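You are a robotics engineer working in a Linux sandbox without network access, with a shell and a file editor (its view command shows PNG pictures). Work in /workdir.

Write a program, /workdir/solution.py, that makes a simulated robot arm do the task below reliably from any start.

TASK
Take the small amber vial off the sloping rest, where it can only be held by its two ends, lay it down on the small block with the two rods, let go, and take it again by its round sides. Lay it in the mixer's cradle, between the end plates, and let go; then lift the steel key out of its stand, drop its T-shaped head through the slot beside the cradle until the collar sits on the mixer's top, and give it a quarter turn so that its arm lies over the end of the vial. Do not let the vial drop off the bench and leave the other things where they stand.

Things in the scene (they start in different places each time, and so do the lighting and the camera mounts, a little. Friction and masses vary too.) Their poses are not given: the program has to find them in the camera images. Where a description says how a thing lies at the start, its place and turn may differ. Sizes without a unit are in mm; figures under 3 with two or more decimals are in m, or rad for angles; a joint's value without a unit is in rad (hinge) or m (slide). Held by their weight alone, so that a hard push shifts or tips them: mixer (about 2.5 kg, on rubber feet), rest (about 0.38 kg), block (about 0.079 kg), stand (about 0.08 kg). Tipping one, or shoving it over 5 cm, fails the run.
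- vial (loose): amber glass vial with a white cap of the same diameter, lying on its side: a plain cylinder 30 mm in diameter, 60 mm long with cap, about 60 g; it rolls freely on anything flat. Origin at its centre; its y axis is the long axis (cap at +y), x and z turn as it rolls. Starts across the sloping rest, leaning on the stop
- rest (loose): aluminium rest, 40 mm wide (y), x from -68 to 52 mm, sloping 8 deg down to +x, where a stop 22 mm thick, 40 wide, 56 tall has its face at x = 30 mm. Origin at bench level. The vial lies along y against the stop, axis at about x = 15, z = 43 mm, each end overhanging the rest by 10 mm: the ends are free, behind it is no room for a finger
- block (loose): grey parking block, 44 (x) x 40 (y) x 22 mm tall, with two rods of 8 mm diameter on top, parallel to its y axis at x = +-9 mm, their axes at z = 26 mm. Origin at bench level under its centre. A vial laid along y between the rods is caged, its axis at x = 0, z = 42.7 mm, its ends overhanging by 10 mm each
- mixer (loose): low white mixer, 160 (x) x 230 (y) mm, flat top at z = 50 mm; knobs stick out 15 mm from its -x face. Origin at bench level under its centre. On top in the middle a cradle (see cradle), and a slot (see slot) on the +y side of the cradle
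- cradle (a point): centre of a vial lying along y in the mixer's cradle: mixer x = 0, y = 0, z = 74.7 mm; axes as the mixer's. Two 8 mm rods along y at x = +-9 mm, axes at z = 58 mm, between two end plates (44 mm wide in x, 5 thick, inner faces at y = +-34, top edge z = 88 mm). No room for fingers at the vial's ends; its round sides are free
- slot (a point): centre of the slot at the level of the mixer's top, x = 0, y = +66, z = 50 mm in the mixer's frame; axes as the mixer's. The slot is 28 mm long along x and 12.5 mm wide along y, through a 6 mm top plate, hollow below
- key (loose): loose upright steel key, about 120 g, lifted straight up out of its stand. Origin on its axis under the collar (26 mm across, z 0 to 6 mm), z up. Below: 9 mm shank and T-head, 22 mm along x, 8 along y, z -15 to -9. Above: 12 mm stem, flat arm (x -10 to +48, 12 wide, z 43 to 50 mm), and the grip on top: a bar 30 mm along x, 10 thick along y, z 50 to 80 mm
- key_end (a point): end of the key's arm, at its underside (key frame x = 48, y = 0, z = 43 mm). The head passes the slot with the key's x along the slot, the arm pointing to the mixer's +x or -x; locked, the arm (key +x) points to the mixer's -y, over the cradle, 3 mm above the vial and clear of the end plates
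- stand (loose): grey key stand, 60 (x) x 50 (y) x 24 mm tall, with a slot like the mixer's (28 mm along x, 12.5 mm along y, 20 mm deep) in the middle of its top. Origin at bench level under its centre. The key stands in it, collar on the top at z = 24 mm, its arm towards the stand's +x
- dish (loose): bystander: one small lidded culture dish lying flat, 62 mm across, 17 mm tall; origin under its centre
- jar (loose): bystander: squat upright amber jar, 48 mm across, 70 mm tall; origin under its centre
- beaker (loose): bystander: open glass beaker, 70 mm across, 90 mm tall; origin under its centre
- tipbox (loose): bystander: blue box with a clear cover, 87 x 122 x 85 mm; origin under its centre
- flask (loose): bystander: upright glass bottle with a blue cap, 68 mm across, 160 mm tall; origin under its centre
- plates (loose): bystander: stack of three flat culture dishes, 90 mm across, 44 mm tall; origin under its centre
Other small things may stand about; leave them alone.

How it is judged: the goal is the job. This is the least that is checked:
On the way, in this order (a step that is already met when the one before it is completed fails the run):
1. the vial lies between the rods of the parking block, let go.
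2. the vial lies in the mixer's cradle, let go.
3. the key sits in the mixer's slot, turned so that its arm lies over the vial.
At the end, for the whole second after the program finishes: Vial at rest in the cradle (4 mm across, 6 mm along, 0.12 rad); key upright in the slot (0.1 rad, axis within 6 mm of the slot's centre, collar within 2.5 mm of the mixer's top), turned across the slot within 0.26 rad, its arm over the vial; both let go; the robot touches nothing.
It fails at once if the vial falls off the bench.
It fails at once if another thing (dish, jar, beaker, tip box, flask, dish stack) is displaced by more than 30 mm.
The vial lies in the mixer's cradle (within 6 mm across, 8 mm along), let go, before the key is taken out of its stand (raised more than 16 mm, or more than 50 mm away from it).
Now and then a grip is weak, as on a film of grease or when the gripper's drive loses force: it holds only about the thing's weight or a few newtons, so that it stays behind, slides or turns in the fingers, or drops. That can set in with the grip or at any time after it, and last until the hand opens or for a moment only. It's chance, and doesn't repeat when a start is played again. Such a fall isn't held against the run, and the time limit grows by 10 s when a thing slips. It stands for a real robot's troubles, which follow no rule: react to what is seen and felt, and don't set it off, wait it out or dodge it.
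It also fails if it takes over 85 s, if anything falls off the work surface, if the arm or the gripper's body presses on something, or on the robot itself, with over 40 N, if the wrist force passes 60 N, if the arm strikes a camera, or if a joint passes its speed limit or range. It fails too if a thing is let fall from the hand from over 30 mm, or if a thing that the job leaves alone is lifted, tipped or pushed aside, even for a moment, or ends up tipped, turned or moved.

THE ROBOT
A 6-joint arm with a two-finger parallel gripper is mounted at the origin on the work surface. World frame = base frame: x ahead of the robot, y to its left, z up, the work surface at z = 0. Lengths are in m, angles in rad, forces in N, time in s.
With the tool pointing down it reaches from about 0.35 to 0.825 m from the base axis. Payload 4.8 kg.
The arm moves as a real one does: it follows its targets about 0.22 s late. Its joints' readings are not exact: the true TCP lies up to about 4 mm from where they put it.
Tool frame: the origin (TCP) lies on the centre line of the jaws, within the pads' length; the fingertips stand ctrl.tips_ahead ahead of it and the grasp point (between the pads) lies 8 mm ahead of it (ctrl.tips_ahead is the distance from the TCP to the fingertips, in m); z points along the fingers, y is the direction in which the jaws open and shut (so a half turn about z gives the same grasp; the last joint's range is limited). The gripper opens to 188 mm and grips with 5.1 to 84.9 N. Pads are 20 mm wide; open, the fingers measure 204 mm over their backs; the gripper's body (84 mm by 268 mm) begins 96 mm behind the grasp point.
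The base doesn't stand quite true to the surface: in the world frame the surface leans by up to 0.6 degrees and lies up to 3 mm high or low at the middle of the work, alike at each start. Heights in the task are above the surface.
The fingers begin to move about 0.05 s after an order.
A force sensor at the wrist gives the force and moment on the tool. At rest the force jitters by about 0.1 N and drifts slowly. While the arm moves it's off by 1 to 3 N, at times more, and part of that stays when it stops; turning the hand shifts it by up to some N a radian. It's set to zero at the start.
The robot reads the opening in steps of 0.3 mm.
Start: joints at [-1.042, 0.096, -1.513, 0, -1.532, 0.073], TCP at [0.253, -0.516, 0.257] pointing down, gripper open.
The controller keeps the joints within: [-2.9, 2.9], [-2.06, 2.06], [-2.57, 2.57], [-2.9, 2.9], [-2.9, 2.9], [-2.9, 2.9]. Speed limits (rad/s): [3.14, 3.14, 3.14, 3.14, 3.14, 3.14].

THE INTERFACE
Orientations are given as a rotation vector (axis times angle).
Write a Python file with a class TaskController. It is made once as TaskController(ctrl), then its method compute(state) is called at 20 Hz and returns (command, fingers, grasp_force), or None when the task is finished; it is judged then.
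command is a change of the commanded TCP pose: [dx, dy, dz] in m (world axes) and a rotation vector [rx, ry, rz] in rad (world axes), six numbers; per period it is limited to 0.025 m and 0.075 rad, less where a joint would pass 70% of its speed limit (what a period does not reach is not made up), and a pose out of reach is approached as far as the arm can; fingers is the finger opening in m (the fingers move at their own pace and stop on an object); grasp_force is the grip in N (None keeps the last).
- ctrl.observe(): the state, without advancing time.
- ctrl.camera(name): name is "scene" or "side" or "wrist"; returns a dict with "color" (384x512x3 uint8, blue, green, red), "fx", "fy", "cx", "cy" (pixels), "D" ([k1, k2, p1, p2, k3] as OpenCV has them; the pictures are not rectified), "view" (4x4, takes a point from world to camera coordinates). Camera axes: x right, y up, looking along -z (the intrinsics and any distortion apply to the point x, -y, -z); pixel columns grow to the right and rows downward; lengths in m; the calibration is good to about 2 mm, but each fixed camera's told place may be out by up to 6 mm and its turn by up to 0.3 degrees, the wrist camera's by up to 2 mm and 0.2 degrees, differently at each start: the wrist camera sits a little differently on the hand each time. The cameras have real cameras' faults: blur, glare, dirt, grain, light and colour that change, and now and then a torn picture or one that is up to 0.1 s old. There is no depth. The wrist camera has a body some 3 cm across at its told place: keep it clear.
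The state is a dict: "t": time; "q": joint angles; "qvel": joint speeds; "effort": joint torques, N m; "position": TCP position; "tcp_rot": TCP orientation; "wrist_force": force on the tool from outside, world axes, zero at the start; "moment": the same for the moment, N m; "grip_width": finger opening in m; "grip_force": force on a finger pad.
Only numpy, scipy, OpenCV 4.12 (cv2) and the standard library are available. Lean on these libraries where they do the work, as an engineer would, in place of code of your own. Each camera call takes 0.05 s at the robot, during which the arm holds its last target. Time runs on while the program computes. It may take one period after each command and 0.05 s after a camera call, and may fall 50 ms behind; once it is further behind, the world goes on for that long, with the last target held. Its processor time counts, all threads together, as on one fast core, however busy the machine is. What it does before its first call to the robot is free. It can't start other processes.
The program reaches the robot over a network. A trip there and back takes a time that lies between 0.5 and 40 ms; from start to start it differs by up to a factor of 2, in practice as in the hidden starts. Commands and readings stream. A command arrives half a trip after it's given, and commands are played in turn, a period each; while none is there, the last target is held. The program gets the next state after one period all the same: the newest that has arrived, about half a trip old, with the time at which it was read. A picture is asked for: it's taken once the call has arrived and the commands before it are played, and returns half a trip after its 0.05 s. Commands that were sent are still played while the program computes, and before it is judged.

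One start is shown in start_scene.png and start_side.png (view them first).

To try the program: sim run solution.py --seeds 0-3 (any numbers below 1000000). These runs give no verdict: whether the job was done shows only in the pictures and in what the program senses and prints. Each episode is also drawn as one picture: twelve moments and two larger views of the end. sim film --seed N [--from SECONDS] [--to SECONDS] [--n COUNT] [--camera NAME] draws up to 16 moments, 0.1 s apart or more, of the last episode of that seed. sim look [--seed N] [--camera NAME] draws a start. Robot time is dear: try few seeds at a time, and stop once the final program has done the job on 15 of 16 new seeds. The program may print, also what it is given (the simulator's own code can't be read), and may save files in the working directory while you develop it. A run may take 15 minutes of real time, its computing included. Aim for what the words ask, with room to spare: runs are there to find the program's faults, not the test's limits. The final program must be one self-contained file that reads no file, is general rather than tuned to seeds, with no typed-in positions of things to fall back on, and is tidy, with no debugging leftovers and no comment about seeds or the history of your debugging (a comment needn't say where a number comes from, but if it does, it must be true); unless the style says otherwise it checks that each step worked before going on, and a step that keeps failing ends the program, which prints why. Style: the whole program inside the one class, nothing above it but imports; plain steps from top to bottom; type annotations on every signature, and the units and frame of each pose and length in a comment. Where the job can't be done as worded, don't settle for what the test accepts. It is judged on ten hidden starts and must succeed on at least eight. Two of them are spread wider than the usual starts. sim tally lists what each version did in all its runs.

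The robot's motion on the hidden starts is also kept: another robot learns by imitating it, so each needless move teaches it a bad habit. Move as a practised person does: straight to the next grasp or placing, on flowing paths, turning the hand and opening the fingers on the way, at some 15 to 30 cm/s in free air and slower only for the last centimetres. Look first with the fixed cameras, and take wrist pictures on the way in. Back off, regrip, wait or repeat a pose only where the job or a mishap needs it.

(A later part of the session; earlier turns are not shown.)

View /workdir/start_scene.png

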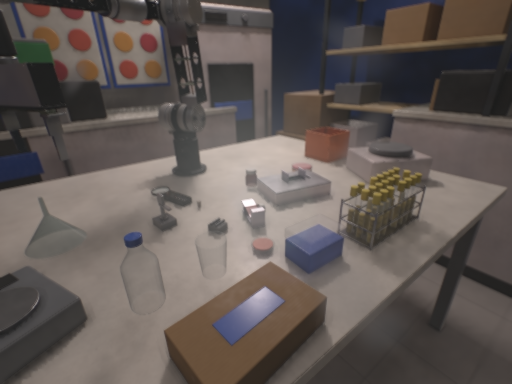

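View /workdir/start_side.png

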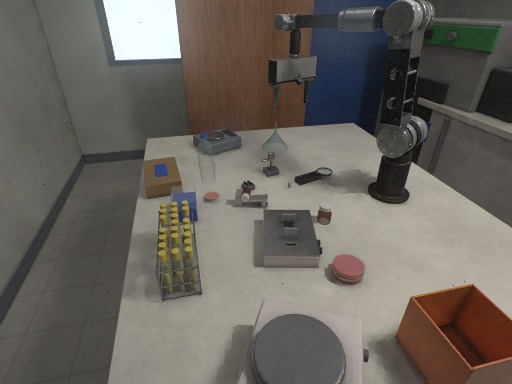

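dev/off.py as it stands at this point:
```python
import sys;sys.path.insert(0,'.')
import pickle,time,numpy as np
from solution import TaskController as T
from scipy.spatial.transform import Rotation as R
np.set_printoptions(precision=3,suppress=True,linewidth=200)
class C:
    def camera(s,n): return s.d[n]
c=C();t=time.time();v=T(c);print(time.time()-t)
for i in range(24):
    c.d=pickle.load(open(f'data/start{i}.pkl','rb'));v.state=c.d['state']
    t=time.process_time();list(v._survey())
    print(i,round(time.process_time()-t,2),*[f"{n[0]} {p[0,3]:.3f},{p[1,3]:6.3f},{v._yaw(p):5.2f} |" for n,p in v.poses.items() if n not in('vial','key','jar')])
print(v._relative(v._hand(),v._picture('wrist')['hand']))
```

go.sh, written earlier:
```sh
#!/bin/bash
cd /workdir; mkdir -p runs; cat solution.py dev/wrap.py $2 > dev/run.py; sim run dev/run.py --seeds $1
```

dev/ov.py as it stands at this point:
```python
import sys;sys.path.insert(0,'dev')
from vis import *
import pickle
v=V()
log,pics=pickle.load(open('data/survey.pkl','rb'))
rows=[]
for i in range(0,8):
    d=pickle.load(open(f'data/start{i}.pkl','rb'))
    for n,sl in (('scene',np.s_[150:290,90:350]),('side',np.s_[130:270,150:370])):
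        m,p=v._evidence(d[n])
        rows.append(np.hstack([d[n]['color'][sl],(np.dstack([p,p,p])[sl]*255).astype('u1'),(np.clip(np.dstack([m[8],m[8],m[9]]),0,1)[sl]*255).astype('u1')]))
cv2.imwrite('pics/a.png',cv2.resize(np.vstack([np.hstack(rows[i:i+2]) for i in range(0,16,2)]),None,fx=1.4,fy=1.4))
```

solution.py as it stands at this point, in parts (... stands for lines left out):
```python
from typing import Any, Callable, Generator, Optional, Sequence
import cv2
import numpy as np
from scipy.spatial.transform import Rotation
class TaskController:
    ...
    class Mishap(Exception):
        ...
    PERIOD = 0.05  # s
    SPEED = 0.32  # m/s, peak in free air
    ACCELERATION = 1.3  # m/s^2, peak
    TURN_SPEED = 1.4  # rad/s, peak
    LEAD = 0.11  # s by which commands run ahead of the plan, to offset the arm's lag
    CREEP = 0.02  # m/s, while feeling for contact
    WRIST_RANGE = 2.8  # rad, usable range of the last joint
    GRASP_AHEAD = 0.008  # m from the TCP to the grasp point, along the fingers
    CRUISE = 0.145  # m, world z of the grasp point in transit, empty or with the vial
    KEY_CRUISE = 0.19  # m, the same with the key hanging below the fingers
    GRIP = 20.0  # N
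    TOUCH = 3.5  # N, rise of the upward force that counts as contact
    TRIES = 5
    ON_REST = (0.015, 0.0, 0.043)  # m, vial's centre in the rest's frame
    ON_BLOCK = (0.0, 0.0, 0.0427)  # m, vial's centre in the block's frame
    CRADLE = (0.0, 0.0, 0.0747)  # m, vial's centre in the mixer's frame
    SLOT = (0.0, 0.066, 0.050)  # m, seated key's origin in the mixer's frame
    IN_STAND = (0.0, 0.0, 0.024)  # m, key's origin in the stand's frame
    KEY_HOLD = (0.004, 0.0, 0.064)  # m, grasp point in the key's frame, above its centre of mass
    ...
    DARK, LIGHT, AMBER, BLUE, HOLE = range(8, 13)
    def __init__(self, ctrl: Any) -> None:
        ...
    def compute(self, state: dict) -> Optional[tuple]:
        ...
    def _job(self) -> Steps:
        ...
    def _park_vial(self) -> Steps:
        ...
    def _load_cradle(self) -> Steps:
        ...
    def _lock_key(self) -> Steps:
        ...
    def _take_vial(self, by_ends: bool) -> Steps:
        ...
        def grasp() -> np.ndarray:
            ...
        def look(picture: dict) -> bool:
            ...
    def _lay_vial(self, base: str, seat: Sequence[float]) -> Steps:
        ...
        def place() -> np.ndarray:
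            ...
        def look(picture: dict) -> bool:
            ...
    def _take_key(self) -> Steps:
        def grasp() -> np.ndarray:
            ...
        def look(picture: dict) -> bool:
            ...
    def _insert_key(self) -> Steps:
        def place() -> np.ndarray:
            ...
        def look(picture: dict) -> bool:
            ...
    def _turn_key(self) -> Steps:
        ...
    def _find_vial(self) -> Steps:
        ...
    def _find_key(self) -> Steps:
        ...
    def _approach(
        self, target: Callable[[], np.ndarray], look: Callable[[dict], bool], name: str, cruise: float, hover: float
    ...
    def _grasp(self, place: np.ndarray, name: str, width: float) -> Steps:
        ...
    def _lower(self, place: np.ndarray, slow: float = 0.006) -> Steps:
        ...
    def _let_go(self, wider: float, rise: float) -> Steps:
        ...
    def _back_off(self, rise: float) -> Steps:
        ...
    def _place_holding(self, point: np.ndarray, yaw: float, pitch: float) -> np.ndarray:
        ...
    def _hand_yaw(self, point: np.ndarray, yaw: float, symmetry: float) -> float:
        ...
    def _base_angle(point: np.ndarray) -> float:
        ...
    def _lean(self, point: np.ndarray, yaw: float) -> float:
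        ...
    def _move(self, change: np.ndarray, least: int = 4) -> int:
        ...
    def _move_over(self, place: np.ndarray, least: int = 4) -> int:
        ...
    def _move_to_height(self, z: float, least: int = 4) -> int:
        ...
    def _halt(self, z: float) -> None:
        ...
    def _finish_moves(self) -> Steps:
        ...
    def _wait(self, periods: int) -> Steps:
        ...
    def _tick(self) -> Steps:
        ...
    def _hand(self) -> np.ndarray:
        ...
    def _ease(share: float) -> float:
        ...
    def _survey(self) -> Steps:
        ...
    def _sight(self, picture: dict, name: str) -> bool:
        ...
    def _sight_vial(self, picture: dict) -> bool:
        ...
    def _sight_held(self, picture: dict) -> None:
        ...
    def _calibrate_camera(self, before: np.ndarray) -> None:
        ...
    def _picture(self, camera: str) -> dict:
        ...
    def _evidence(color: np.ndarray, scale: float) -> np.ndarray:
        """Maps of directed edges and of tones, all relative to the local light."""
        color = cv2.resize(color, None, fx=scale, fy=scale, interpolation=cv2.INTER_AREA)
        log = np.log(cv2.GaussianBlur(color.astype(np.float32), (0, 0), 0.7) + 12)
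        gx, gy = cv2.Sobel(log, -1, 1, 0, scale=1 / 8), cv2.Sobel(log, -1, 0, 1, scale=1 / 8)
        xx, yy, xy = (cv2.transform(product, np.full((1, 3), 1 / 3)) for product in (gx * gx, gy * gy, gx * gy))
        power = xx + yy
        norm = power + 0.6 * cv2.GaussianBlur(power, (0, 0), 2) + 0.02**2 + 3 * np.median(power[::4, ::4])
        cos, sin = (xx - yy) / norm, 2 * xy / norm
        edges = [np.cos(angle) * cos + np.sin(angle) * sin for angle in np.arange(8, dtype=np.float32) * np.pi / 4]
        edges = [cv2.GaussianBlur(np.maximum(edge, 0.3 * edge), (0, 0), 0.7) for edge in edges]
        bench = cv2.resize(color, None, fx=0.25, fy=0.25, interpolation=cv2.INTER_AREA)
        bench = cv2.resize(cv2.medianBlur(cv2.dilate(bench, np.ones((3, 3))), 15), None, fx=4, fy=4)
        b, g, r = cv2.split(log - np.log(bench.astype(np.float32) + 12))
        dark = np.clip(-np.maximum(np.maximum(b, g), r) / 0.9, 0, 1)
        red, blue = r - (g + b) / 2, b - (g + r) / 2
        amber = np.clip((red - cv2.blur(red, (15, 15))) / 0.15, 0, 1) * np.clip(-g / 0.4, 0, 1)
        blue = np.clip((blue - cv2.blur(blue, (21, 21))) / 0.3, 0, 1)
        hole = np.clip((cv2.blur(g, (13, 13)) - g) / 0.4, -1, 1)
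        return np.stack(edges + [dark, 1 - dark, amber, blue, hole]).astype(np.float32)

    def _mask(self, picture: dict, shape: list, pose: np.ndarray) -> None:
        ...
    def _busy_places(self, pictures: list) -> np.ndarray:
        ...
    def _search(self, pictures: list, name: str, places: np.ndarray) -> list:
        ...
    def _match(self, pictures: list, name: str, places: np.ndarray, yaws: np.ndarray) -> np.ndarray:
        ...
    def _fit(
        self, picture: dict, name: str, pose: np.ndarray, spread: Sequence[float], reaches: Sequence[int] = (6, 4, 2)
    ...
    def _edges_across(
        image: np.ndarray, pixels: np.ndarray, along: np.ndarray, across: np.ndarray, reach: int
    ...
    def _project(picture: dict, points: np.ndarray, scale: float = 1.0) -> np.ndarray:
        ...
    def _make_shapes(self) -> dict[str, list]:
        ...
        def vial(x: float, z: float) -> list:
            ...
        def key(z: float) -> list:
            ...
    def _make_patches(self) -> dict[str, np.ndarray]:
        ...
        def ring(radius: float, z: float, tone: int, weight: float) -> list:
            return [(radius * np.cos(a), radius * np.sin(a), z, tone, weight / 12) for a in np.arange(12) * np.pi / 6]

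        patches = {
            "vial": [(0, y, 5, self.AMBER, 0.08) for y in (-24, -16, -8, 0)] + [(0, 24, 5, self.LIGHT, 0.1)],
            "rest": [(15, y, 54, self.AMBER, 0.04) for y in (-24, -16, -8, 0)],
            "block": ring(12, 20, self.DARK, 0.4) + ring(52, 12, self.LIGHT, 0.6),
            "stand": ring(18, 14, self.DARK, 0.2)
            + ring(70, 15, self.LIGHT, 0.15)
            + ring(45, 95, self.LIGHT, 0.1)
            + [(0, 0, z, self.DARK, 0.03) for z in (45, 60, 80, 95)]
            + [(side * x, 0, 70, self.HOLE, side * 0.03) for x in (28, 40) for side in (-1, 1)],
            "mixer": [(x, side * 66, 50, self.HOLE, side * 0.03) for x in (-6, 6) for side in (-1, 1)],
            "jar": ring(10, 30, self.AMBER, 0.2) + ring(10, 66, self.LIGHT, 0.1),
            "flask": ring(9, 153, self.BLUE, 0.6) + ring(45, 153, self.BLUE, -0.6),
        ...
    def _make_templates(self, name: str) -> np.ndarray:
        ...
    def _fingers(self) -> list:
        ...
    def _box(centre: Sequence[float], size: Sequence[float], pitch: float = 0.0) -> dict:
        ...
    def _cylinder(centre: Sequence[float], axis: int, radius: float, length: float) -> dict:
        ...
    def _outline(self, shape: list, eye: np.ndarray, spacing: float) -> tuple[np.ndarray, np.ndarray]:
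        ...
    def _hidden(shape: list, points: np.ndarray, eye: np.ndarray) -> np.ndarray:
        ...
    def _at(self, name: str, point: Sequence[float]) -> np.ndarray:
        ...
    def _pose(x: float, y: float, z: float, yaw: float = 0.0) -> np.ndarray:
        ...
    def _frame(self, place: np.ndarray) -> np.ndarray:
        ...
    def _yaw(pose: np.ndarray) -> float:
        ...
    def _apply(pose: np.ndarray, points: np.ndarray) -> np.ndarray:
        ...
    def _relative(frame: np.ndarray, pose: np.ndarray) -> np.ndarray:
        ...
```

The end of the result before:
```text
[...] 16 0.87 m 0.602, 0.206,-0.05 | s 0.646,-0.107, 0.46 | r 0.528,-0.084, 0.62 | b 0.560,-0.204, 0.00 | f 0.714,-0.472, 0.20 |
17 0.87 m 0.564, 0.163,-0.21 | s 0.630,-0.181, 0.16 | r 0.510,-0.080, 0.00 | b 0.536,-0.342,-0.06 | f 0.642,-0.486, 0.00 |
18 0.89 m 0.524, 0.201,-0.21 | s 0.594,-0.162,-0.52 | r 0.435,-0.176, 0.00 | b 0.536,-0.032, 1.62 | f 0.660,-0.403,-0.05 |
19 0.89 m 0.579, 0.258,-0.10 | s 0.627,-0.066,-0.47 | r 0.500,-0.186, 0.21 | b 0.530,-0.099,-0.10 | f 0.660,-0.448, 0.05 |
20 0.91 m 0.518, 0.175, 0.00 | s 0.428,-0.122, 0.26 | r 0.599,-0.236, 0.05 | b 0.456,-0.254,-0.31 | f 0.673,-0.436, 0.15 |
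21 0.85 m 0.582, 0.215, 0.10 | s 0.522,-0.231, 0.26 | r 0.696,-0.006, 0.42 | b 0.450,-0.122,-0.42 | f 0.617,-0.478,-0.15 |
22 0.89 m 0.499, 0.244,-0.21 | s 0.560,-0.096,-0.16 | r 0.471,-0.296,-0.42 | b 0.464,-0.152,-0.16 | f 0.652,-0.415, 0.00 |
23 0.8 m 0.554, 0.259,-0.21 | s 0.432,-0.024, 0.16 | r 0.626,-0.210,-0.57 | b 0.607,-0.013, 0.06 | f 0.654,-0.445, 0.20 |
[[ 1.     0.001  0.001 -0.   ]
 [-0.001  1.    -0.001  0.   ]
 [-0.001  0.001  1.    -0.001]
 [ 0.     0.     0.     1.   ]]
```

```bash
cd /workdir; python3 - <<'E'
s=open('solution.py').read()
s=s.replace("blue = np.clip((blue - cv2.blur(blue, (21, 21))) / 0.3, 0, 1)","blue = np.clip(blue / 0.4, 0, 1)")
s=s.replace("ring(45, 153, self.BLUE, -0.6)","ring(45, 153, self.BLUE, -1.2)")
open('solution.py','w').write(s)
E
export OMP_NUM_THREADS=1 OPENBLAS_NUM_THREADS=1; python3 dev/off.py | cut -c1-8,104-; dev/go.sh 3-3
cat > dev/an.py <<'E'
import sys;sys.path.insert(0,'.')
import pickle,numpy as np,cv2
from solution import TaskController as T
from scipy.spatial.transform import Rotation as R
np.set_printoptions(precision=1,suppress=True,linewidth=200)
v=T.__new__(T);v.shapes=v._make_shapes()
d=pickle.load(open(f'runs/{sys.argv[1]}.pkl','rb'))
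def draw(pic,name,P,im,sc,col,off):
    p,_=v._outline(v.shapes[name],v._apply(np.linalg.inv(P),pic['eye']),.001)
    for u in v._project(pic,v._apply(P,p)):
        q=np.round((u+.5-off)*sc-.5).astype(int)
        if 0<=q[0]<im.shape[1] and 0<=q[1]<im.shape[0]: im[q[1],q[0]]=col
if len(sys.argv)>2:
    a,b=float(sys.argv[2]),float(sys.argv[3])
    for l in d['L']:
        s=l['st']
        if a<=s['t']<=b: print(f"{s['t']:.2f}",l['planned'][:3]*1e3,f"{l['planned'][3]:.3f}",(l['hand'][:3,3]-l['planned'][:3])*1e3,f"{v._yaw(l['hand'])-l['planned'][3]:.3f}",l['hand'][:2,2]*1e3,'F',s['wrist_force'],'M',s['moment']*100,f"w {s['grip_width']*1e3:.1f} g {s['grip_force']:.1f}",l['held'],f"cpu {l['cpu']*1e3:.0f}")
    sys.exit()
ims=[]
for p in d['P']:
    if p['cam']!='wrist': continue
    x0=110
    im=cv2.resize(p['color'][0:320,x0:x0+330],None,fx=1.5,fy=1.5,interpolation=cv2.INTER_CUBIC);im=cv2.convertScaleAbs(im,alpha=150/np.median(im[:300]))
    for f in d['F']:
        if f['id']==p['id']:
            draw(p,f['name'],f['pose'],im,1.5,(0,255,0) if f['name']!=f['held'] else (0,0,255),(x0,0))
            P=f['pose'] if f['name']!=f['held'] else v._relative(p['hand'],f['pose'])
            print(p['id'],f"{p['t']:.2f}",f['name'],'(held)'*(f['name']==f['held']),f"q {f['q']:.2f}",P[:3,3]*1e3,R.from_matrix(P[:3,:3]).as_euler('ZYX',degrees=True),'moved',(f['pose']-f['start'])[:3,3]*1e3,'hand',p['hand'][:3,3]*1e3)
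    cv2.putText(im,f"{p['id']} {p['t']:.1f}",(5,20),0,.6,(0,255,255),2);ims.append(im)
ims+=[0*ims[0]]*(-len(ims)%4)
cv2.imwrite('pics/a.png',np.vstack([np.hstack(ims[i:i+4]) for i in range(0,len(ims),4)][:6]))
E
python3 dev/an.py 0
```

View /workdir/pics/a.png

```text
1.433421
0 0.87 m875,-0.083, 0.15 |
1 0.88 m643,-0.424,-0.15 |
2 0.81 m648,-0.445, 0.15 |
3 0.93 m677,-0.436, 0.00 |
4 0.97 m632,-0.407,-0.20 |
5 0.64 m666,-0.409, 0.05 |
6 0.88 m656,-0.427,-0.15 |
7 0.89 m698,-0.460, 0.00 |
8 1.03 m646,-0.464, 0.20 |
9 0.82 m883,-0.061, 0.15 |
10 0.81 .660,-0.421, 0.05 |
11 0.94 .676,-0.442, 0.20 |
12 0.85 .620,-0.454, 0.10 |
13 0.84 .613,-0.457, 0.05 |
14 0.75 .633,-0.421, 0.00 |
15 0.8 m692,-0.424, 0.20 |
16 1.0 m718,-0.472, 0.10 |
17 0.95 .845, 0.101, 0.15 |
18 0.85 .662,-0.403,-0.05 |
19 0.84 .662,-0.448, 0.20 |
20 0.94 .673,-0.436, 0.15 |
21 0.81 .617,-0.478, 0.00 |
22 0.8 m639,-0.427, 0.20 |
23 0.77 .654,-0.445, 0.20 |
[[ 1.   
 [-0.001
 [-0.001
 [ 0.   
seed 3: ran (85.35 s, 0.68 s of it while the program computed)
  peaks (forces smoothed over 0.04 s; joint_speed as a share of its limit): {'wrist_N': 3.98, 'joint_speed': 0.17}
  printed:
    saved run 0
seed 3 drawn, picture: /workdir/pics/film_26_3.png
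1 run
2 2.01 rest  q 0.54 [ 488.6 -332.9    0.6] [-16.5   0.    0. ] moved [3.1 0.1 0.6] hand [ 436.3 -386.6  205.3]
2 2.01 vial  q 0.59 [ 502.9 -337.    43.5] [-17.3   0.    0. ] moved [-0.1  0.2 -0.1] hand [ 436.3 -386.6  205.3]
3 2.62 rest  q 0.57 [ 488.2 -333.9   -0.9] [-17.6   0.    0. ] moved [ 2.6 -1.  -1.5] hand [ 505.1 -338.6  157.2]
3 2.62 vial  q 0.60 [ 501.5 -338.2   42. ] [-16.7   0.    0. ] moved [-0.9  0.3 -0.1] hand [ 505.1 -338.6  157.2]
```

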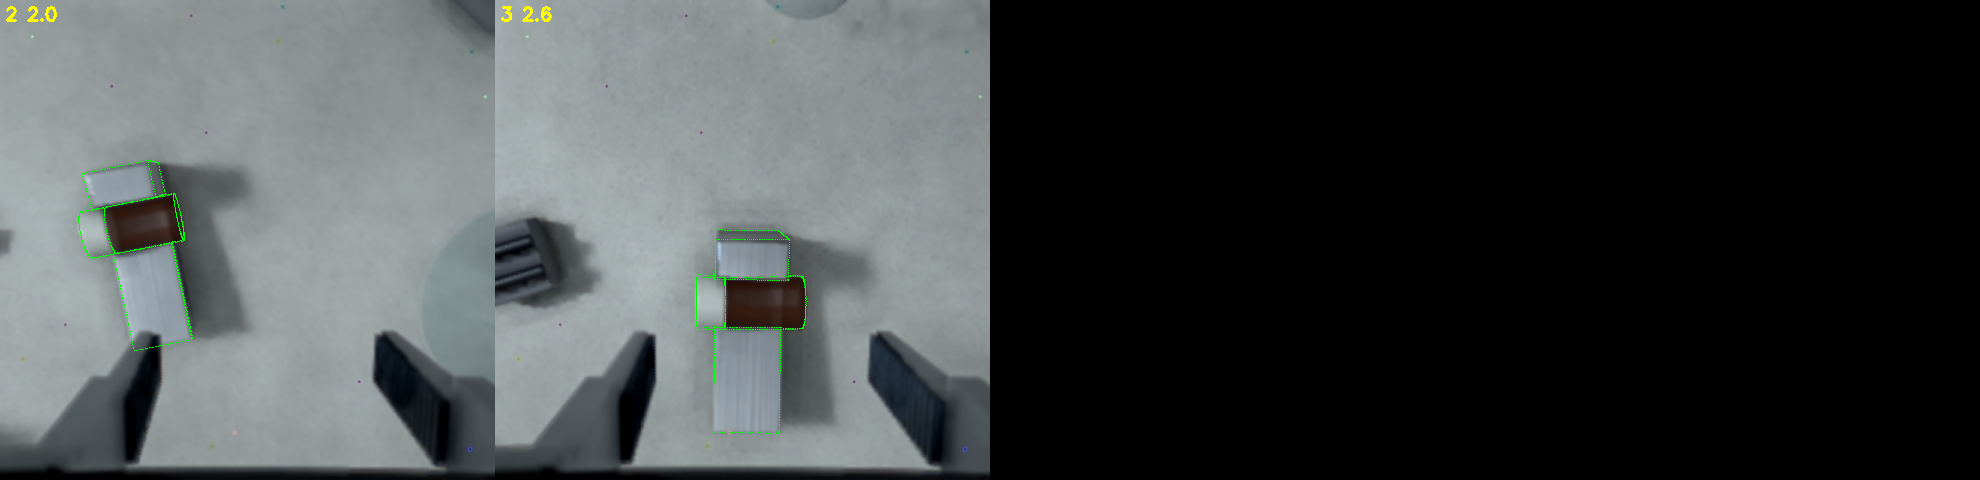

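```bash
cd /workdir; python3 dev/an.py 0 0 4.6;python3 dev/an.py 0 80 80.1
```

```text
0.00 [0. 0. 0.] 0.000 [ 254.  -514.6  243.2] -1.116 [-0.4 -8.3] F [0. 0. 0.] M [-1.1  0.2  0.8] w 188.0 g 0.0 None cpu 923
0.86 [ 254.6 -514.1  241.6] -1.113 [-0.6 -0.4  1.3] -0.002 [-0.2 -8.8] F [ 0.2  0.1 -1.7] M [ 1.6 -0.5  0.3] w 188.0 g 0.0 None cpu 2
0.91 [ 256.5 -512.7  237.9] -1.107 [-2.6 -1.8  5. ] -0.009 [-0.1 -8.9] F [-0.1 -0.1 -1.7] M [ 0.3 -0.9  0.6] w 188.0 g 0.0 None cpu 0
0.96 [ 259.7 -510.5  232.1] -1.096 [-5.8 -4.  10.6] -0.020 [-0.1 -9. ] F [-0.   0.2 -1.9] M [ 3.7 -0.   0.4] w 184.0 g 0.0 None cpu 0
1.01 [ 264.2 -507.4  225.2] -1.081 [-10.1  -7.6  17. ] -0.034 [-0.4 -6.1] F [ 0.3 -0.7 -0.9] M [-7.8 -3.  -2. ] w 174.7 g 0.0 None cpu 1
1.06 [ 269.8 -503.5  217.7] -1.062 [-15.7 -11.6  22.1] -0.050 [-0.1 -2.8] F [-0.5 -0.1 -1.4] M [-1.9  0.6 -1.3] w 163.7 g 0.0 None cpu 0
1.11 [ 276.5 -498.9  210.7] -1.039 [-20.3 -14.9  24.8] -0.065 [1.3 0.5] F [-1.2 -1.  -0.9] M [-4.8 13.4 -0.8] w 152.0 g 0.0 None cpu 0
1.16 [ 284.4 -493.4  205. ] -1.013 [-23.  -17.1  24.7] -0.077 [0.2 1.8] F [-0.1 -0.  -1.5] M [-2.6  1.5  0.1] w 139.9 g 0.0 None cpu 0
1.21 [ 293.2 -487.3  201.3] -0.983 [-26.2 -19.3  21.8] -0.087 [0.1 2.9] F [-1.1 -0.7 -1.8] M [-2.4  8.2  0.5] w 127.9 g 0.0 None cpu 1
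1.26 [ 302.8 -480.6  200. ] -0.950 [-29.  -21.2  16.7] -0.097 [0.1 3.6] F [-0.6 -0.9 -2.4] M [-2.3  6.4 -1.7] w 115.9 g 0.0 None cpu 0
1.31 [ 313.3 -473.4  200. ] -0.915 [-31.5 -23.   11.2] -0.106 [-0.   3.9] F [-0.3 -0.4 -2.2] M [-2.   3.7  1.3] w 103.9 g 0.0 None cpu 0
1.36 [ 324.5 -465.6  200. ] -0.877 [-33.9 -24.6   7.1] -0.114 [-0.1  3.8] F [-0.7 -1.  -2.1] M [ 1.1  4.6 -0.4] w 91.8 g 0.0 None cpu 0
1.41 [ 336.2 -457.5  200. ] -0.837 [-36.  -26.1   5.1] -0.121 [-0.2  3.9] F [-0.1 -0.5 -3.1] M [0.2 3.8 1. ] w 85.5 g 0.0 None cpu 1
1.46 [ 348.4 -449.1  200. ] -0.796 [-37.7 -27.6   4.5] -0.128 [-0.7  4.6] F [ 0.2 -0.3 -1.8] M [-0.5  2.2 -0.5] w 83.2 g 0.0 None cpu 0
1.51 [ 360.9 -440.4  200. ] -0.753 [-38.9 -28.8   4.5] -0.133 [-1.4  5.2] F [-1.  -0.7 -2.6] M [-0.3  2.6  0.7] w 82.5 g 0.0 None cpu 1
1.56 [ 373.6 -431.6  200. ] -0.710 [-40.  -29.7   4.5] -0.136 [-1.8  5.5] F [-0.6 -1.3 -2.2] M [-3.4  0.7 -0.9] w 82.2 g 0.0 None cpu 0
1.61 [ 386.4 -422.8  200. ] -0.667 [-41.1 -29.8   4.5] -0.139 [-1.9  5.4] F [-0.7 -0.7 -0.3] M [-0.7  1.1 -1. ] w 82.2 g 0.0 None cpu 0
1.66 [ 399.1 -414.   200. ] -0.624 [-42.  -29.4   4.6] -0.139 [-2.1  5.3] F [-1.   0.7 -1.6] M [ 2.4  3.  -0.5] w 82.2 g 0.0 None cpu 0
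1.71 [ 411.6 -405.3  200. ] -0.582 [-42.7 -28.5   4.8] -0.139 [-1.  4.] F [ 0.4  0.4 -1. ] M [ 3.5  1.9 -0.7] w 82.2 g 0.0 None cpu 0
1.76 [ 423.7 -396.9  200. ] -0.540 [-42.8 -27.8   5. ] -0.137 [-0.2  3. ] F [-0.4 -0.2 -0.8] M [ 5.3  1.2 -0.3] w 82.2 g 0.0 None cpu 0
1.81 [ 435.5 -388.7  200. ] -0.501 [-42.1 -27.1   5.1] -0.134 [-0.1  2.9] F [-0.1  0.  -2.2] M [ 4.   0.1 -0.5] w 82.2 g 0.0 None cpu 0
1.86 [ 446.6 -381.   200. ] -0.463 [-40.7 -26.4   5.2] -0.129 [-0.7  3.3] F [-0.4 -0.7 -1.4] M [ 4.  -2.8  1.3] w 82.2 g 0.0 None cpu 0
1.91 [ 457.1 -373.7  200. ] -0.427 [-38.8 -25.3   5.3] -0.123 [-1.3  3.8] F [-0.  -0.3 -2.4] M [ 4.  -1.7  1. ] w 82.2 g 0.0 None cpu 0
1.96 [ 466.8 -367.   200. ] -0.395 [-36.5 -23.8   5.3] -0.115 [-1.9  4.1] F [ 0.4 -0.6 -1.7] M [ 3.2 -1.2  0.5] w 82.2 g 0.0 None cpu 0
2.01 [ 475.5 -360.8  198.9] -0.366 [-33.4 -21.9   6.4] -0.104 [-2.6  4.5] F [-0.7  0.9 -1.7] M [ 4.4 -2.2  0.4] w 82.2 g 0.0 None cpu 45
2.12 [ 482.9 -355.1  195.5] -0.344 [-14.9  -9.3   9.7] -0.044 [-6.9  5.5] F [ 2.4  4.6 -1.4] M [ 45.6 -28.5   1.8] w 82.2 g 0.0 None cpu 0
2.17 [ 489.2 -350.   190.2] -0.328 [-14.4 -10.5  15.1] -0.036 [-7.4  7.3] F [-1.   0.5 -1.6] M [ 3.   1.7 -0.1] w 82.2 g 0.0 None cpu 0
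2.23 [ 494.2 -345.5  183.1] -0.316 [-14.  -11.4  21.4] -0.029 [-7.  7.] F [ 0.1 -1.3 -0.5] M [-9.1 -5.4 -0.3] w 82.2 g 0.0 None cpu 0
2.27 [ 498.  -341.9  174.5] -0.309 [-13.1 -10.6  27.3] -0.021 [-5.1  5.5] F [-0.1  0.7 -0.5] M [3.4 1.6 0.3] w 82.2 g 0.0 None cpu 0
2.33 [ 500.7 -339.2  165. ] -0.305 [-10.7  -9.2  32.5] -0.013 [-4.2  4.7] F [-0.2  0.9 -2. ] M [ 7.3 -0.  -0.3] w 82.2 g 0.0 None cpu 0
2.38 [ 502.3 -337.5  155. ] -0.302 [-6.8 -7.6 37.7] -0.006 [-6.5  6.2] F [-0.4  0.5  0.4] M [ 3.9 -2.1 -0.7] w 82.2 g 0.0 None cpu 0
2.42 [ 502.9 -337.   145. ] -0.302 [-2.3 -5.9 40.3] 0.001 [-10.7   8.4] F [0.2 0.5 0.6] M [ 8.4 -4.2  0.3] w 82.2 g 0.0 None cpu 0
2.48 [ 502.9 -337.   135.5] -0.302 [ 0.5 -4.2 40.1] 0.004 [-11.7   9. ] F [ 0.  -0.  -1.2] M [ 0.2 -2.  -0.7] w 82.2 g 0.0 None cpu 1
2.52 [ 502.9 -337.   126.9] -0.302 [ 1.7 -2.3 38.6] 0.006 [-10.6   8. ] F [-0.7  1.1 -1.5] M [12.9 -3.6 -0.2] w 82.2 g 0.0 None cpu 0
2.58 [ 502.9 -337.   119.8] -0.302 [ 2.2 -1.7 35.7] 0.006 [-10.    7.9] F [-0.6  0.3 -2.1] M [ 5.9 -1.6 -0.4] w 82.2 g 0.0 None cpu 0
2.62 [ 502.8 -337.   113.3] -0.301 [ 2.2 -1.4 32.5] 0.005 [-9.6  7.6] F [ 0.4  0.4 -3. ] M [ 2.5 -1.   1.1] w 82.2 g 0.0 None cpu 43
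2.74 [ 502.5 -337.3  106.6] -0.299 [ 1.8 -0.8 20.9] 0.002 [-8.3  6.8] F [-0.4  0.5 -2.6] M [ 5.6 -0.3 -0.9] w 82.2 g 0.0 None cpu 0
2.79 [ 502.2 -337.6  100. ] -0.296 [ 1.8 -0.4 22. ] -0.001 [-7.8  6.7] F [-0.6 -0.4 -2. ] M [ 2.6  2.7 -0.6] w 82.2 g 0.0 None cpu 0
2.84 [ 501.9 -337.9   93. ] -0.293 [ 2.2 -0.1 24.2] -0.004 [-8.3  6.9] F [-0.5  0.4 -1.1] M [ 3.2  1.5 -0.6] w 82.2 g 0.0 None cpu 0
2.89 [ 501.6 -338.1   84.8] -0.291 [ 2.3  0.2 27.1] -0.004 [-8.3  7. ] F [-1.   0.1 -1.7] M [2.2 0.2 0.1] w 82.2 g 0.0 None cpu 1
2.94 [ 501.5 -338.2   76. ] -0.291 [ 2.2  0.4 30.1] -0.002 [-8.3  6.8] F [-0.6  0.4 -1.7] M [ 8.4 -2.1  0.7] w 82.2 g 0.0 None cpu 0
2.99 [ 501.5 -338.2   67.2] -0.291 [ 1.9  0.  32.4] 0.000 [-8.2  6.9] F [-0.8  0.3 -1. ] M [ 4.9  0.9 -0. ] w 82.2 g 0.0 None cpu 1
3.04 [ 501.5 -338.2   59. ] -0.291 [ 1.4 -0.4 33. ] 0.002 [-8.   6.8] F [-1.  -0.5 -1.2] M [ 1.8 -0.6 -0.2] w 82.2 g 0.0 None cpu 0
3.09 [ 501.5 -338.2   51.9] -0.291 [ 0.9 -0.6 31.6] 0.002 [-7.4  6.4] F [-1.9  0.2 -1.6] M [1.7 1.2 1.6] w 82.2 g 0.0 None cpu 0
3.14 [ 501.5 -338.2   46.5] -0.291 [ 0.5 -0.8 28.4] 0.002 [-6.7  6.1] F [-1.2  0.4 -1.9] M [3.9 2.2 0.4] w 82.2 g 0.0 None cpu 0
3.19 [ 501.5 -338.2   43.1] -0.291 [ 0.1 -0.9 23.6] 0.002 [-6.2  5.7] F [-1.1  0.3 -2.7] M [1.3 2.2 1. ] w 82.2 g 0.0 None cpu 0
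3.24 [ 501.5 -338.2   42. ] -0.291 [-0.3 -1.  17.5] 0.002 [-5.5  5.3] F [-0.5 -0.3 -2.8] M [0.9 1.8 0.8] w 82.2 g 0.0 None cpu 0
3.29 [ 501.5 -338.2   42. ] -0.291 [-0.7 -1.1 11.9] 0.001 [-5.1  5.1] F [-0.8 -0.  -3. ] M [ 2.6  0.7 -1. ] w 82.2 g 0.0 None cpu 0
3.34 [ 501.5 -338.2   42. ] -0.291 [-0.9 -1.2  8.2] 0.001 [-4.9  5. ] F [-1.  -0.2 -3.3] M [ 3.1  1.9 -1.1] w 82.2 g 0.0 None cpu 1
3.39 [ 501.5 -338.2   42. ] -0.291 [-0.9 -1.3  6.6] 0.001 [-5.3  5.1] F [-1.1  0.1 -2.6] M [6.  2.8 0.2] w 82.2 g 0.0 None cpu 0
3.44 [ 501.5 -338.2   42. ] -0.291 [-0.7 -1.6  6.3] 0.001 [-6.   5.6] F [-1.   0.1 -1.7] M [2.2 1.4 0.8] w 82.2 g 0.0 None cpu 0
3.49 [ 501.5 -338.2   42. ] -0.291 [-0.5 -1.8  6.4] 0.001 [-6.7  6. ] F [-0.4 -0.  -1.3] M [ 1.9 -1.1  0. ] w 82.2 g 0.0 None cpu 0
3.54 [ 501.5 -338.2   42. ] -0.291 [-0.6 -1.8  6.3] 0.001 [-6.6  6. ] F [-1.   0.8 -1.7] M [ 3.9  2.4 -0. ] w 82.2 g 0.0 None cpu 0
3.59 [ 501.5 -338.2   42. ] -0.291 [-0.6 -1.8  6.3] 0.001 [-6.7  6. ] F [-0.6  0.1 -1.7] M [ 3.6 -0.7  1.1] w 82.2 g 0.0 None cpu 1
3.64 [ 501.5 -338.2   42. ] -0.291 [-0.6 -1.8  6.3] 0.001 [-6.7  6. ] F [-0.5  0.2 -1.5] M [ 3.8  2.3 -0.4] w 82.2 g 0.0 None cpu 0
3.69 [ 501.5 -338.2   42. ] -0.291 [-0.6 -1.8  6.3] 0.000 [-6.6  6. ] F [-1.   0.6 -1.8] M [2.6 0.1 0.2] w 82.2 g 0.0 None cpu 0
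3.74 [ 501.5 -338.2   42. ] -0.291 [-0.5 -1.8  6.4] 0.001 [-6.7  6.1] F [-0.6  0.4 -1.4] M [ 2.1  1.  -0.5] w 82.2 g 0.0 None cpu 0
3.79 [ 501.5 -338.2   42. ] -0.291 [-0.6 -1.8  6.3] 0.000 [-6.6  6. ] F [-0.6  0.2 -1.8] M [ 3.7  2.  -1.9] w 82.2 g 0.0 None cpu 0
3.84 [ 501.5 -338.2   42. ] -0.291 [-0.6 -1.8  6.4] 0.001 [-6.7  6.1] F [-0.8  0.3 -1.5] M [ 3.7  0.3 -1.7] w 82.2 g 0.0 None cpu 0
3.89 [ 501.5 -338.2   42. ] -0.291 [-0.6 -1.8  6.3] 0.001 [-6.6  6. ] F [-0.7  0.5 -1.5] M [3.2 1.1 1.1] w 82.2 g 0.0 None cpu 0
3.94 [ 501.5 -338.2   42. ] -0.291 [-0.6 -1.8  6.3] 0.000 [-6.6  6. ] F [-1.1  0.5 -1.7] M [3.1 0.6 0.9] w 82.2 g 0.0 None cpu 0
3.99 [ 501.5 -338.2   42. ] -0.291 [-0.5 -1.8  6.3] 0.001 [-6.7  6.1] F [-0.6  0.2 -1.9] M [ 3.9 -1.3 -0.1] w 82.2 g 0.0 None cpu 0
4.04 [ 501.5 -338.2   42. ] -0.291 [-0.6 -1.8  6.3] 0.000 [-6.6  6. ] F [-0.7  0.2 -1.5] M [1.8 1.4 1.7] w 82.2 g 0.0 None cpu 0
4.09 [ 501.5 -338.2   42. ] -0.291 [-0.6 -1.9  6.4] 0.000 [-6.7  6.1] F [-0.7  0.5 -1.4] M [2.7 1.3 1.9] w 82.2 g 0.0 None cpu 0
4.14 [ 501.5 -338.2   42. ] -0.291 [-0.6 -1.9  6.4] 0.001 [-6.6  6.2] F [-0.7  0.3 -1.6] M [4.2 3.5 0.7] w 82.2 g 0.0 None cpu 0
4.19 [ 501.5 -338.2   42. ] -0.291 [-0.7 -2.   6.4] 0.001 [-6.4  6.5] F [-0.9  0.4 -1.8] M [2.  2.1 0.6] w 82.2 g 0.0 None cpu 0
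4.24 [ 501.5 -338.2   42. ] -0.291 [-0.6 -2.   6.4] 0.001 [-6.4  6.5] F [-0.5  0.6 -1.7] M [ 5.  -0.  -0.2] w 82.2 g 0.0 None cpu 0
4.29 [ 501.5 -338.2   42. ] -0.291 [-0.7 -2.   6.4] 0.001 [-6.4  6.4] F [-0.5  0.2 -1.7] M [0.7 1.6 1.5] w 82.2 g 0.0 None cpu 0
4.34 [ 501.5 -338.2   42. ] -0.291 [-0.7 -2.   6.3] 0.001 [-6.4  6.5] F [-0.8  0.4 -1.6] M [ 2.9  1.  -0.6] w 82.2 g 0.0 None cpu 0
4.39 [ 501.5 -338.2   42. ] -0.291 [-0.7 -2.   6.4] 0.001 [-6.4  6.5] F [-0.8  0.1 -1.5] M [ 1.6  1.  -0.4] w 82.2 g 0.0 None cpu 0
4.44 [ 501.5 -338.2   42. ] -0.291 [-0.8 -1.9  6.2] 0.001 [-6.2  6.3] F [-0.9  0.4 -1.6] M [ 6.   2.6 -1.3] w 82.2 g 0.0 None cpu 0
4.49 [ 501.5 -338.2   42. ] -0.291 [-0.9 -1.8  6.1] 0.001 [-5.9  6.2] F [-0.8  0.3 -1.5] M [ 4.   2.7 -0. ] w 82.2 g 0.0 None cpu 0
4.54 [ 501.5 -338.2   42. ] -0.291 [-0.9 -1.8  6.1] 0.001 [-5.9  6.2] F [-0.9  0.5 -1.6] M [ 2.9  0.1 -1.6] w 82.2 g 0.0 None cpu 0
4.59 [ 501.5 -338.2   42. ] -0.291 [-1.  -1.8  6. ] 0.001 [-5.8  6.2] F [-0.7  0.2 -1.5] M [ 3.4  1.2 -0.8] w 82.2 g 0.0 None cpu 0
80.04 [ 501.5 -338.2   42. ] -0.291 [-1.2 -1.7  6.1] 0.001 [-5.3  5.9] F [-0.7  0.4 -1.4] M [ 3.  -1.1  0.4] w 82.2 g 0.0 None cpu 0
80.09 [ 501.5 -338.2   42. ] -0.291 [-1.2 -1.7  6.1] 0.001 [-5.4  5.9] F [-0.7  0.4 -1.3] M [ 3.9  1.5 -0.3] w 82.2 g 0.0 None cpu 0
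```

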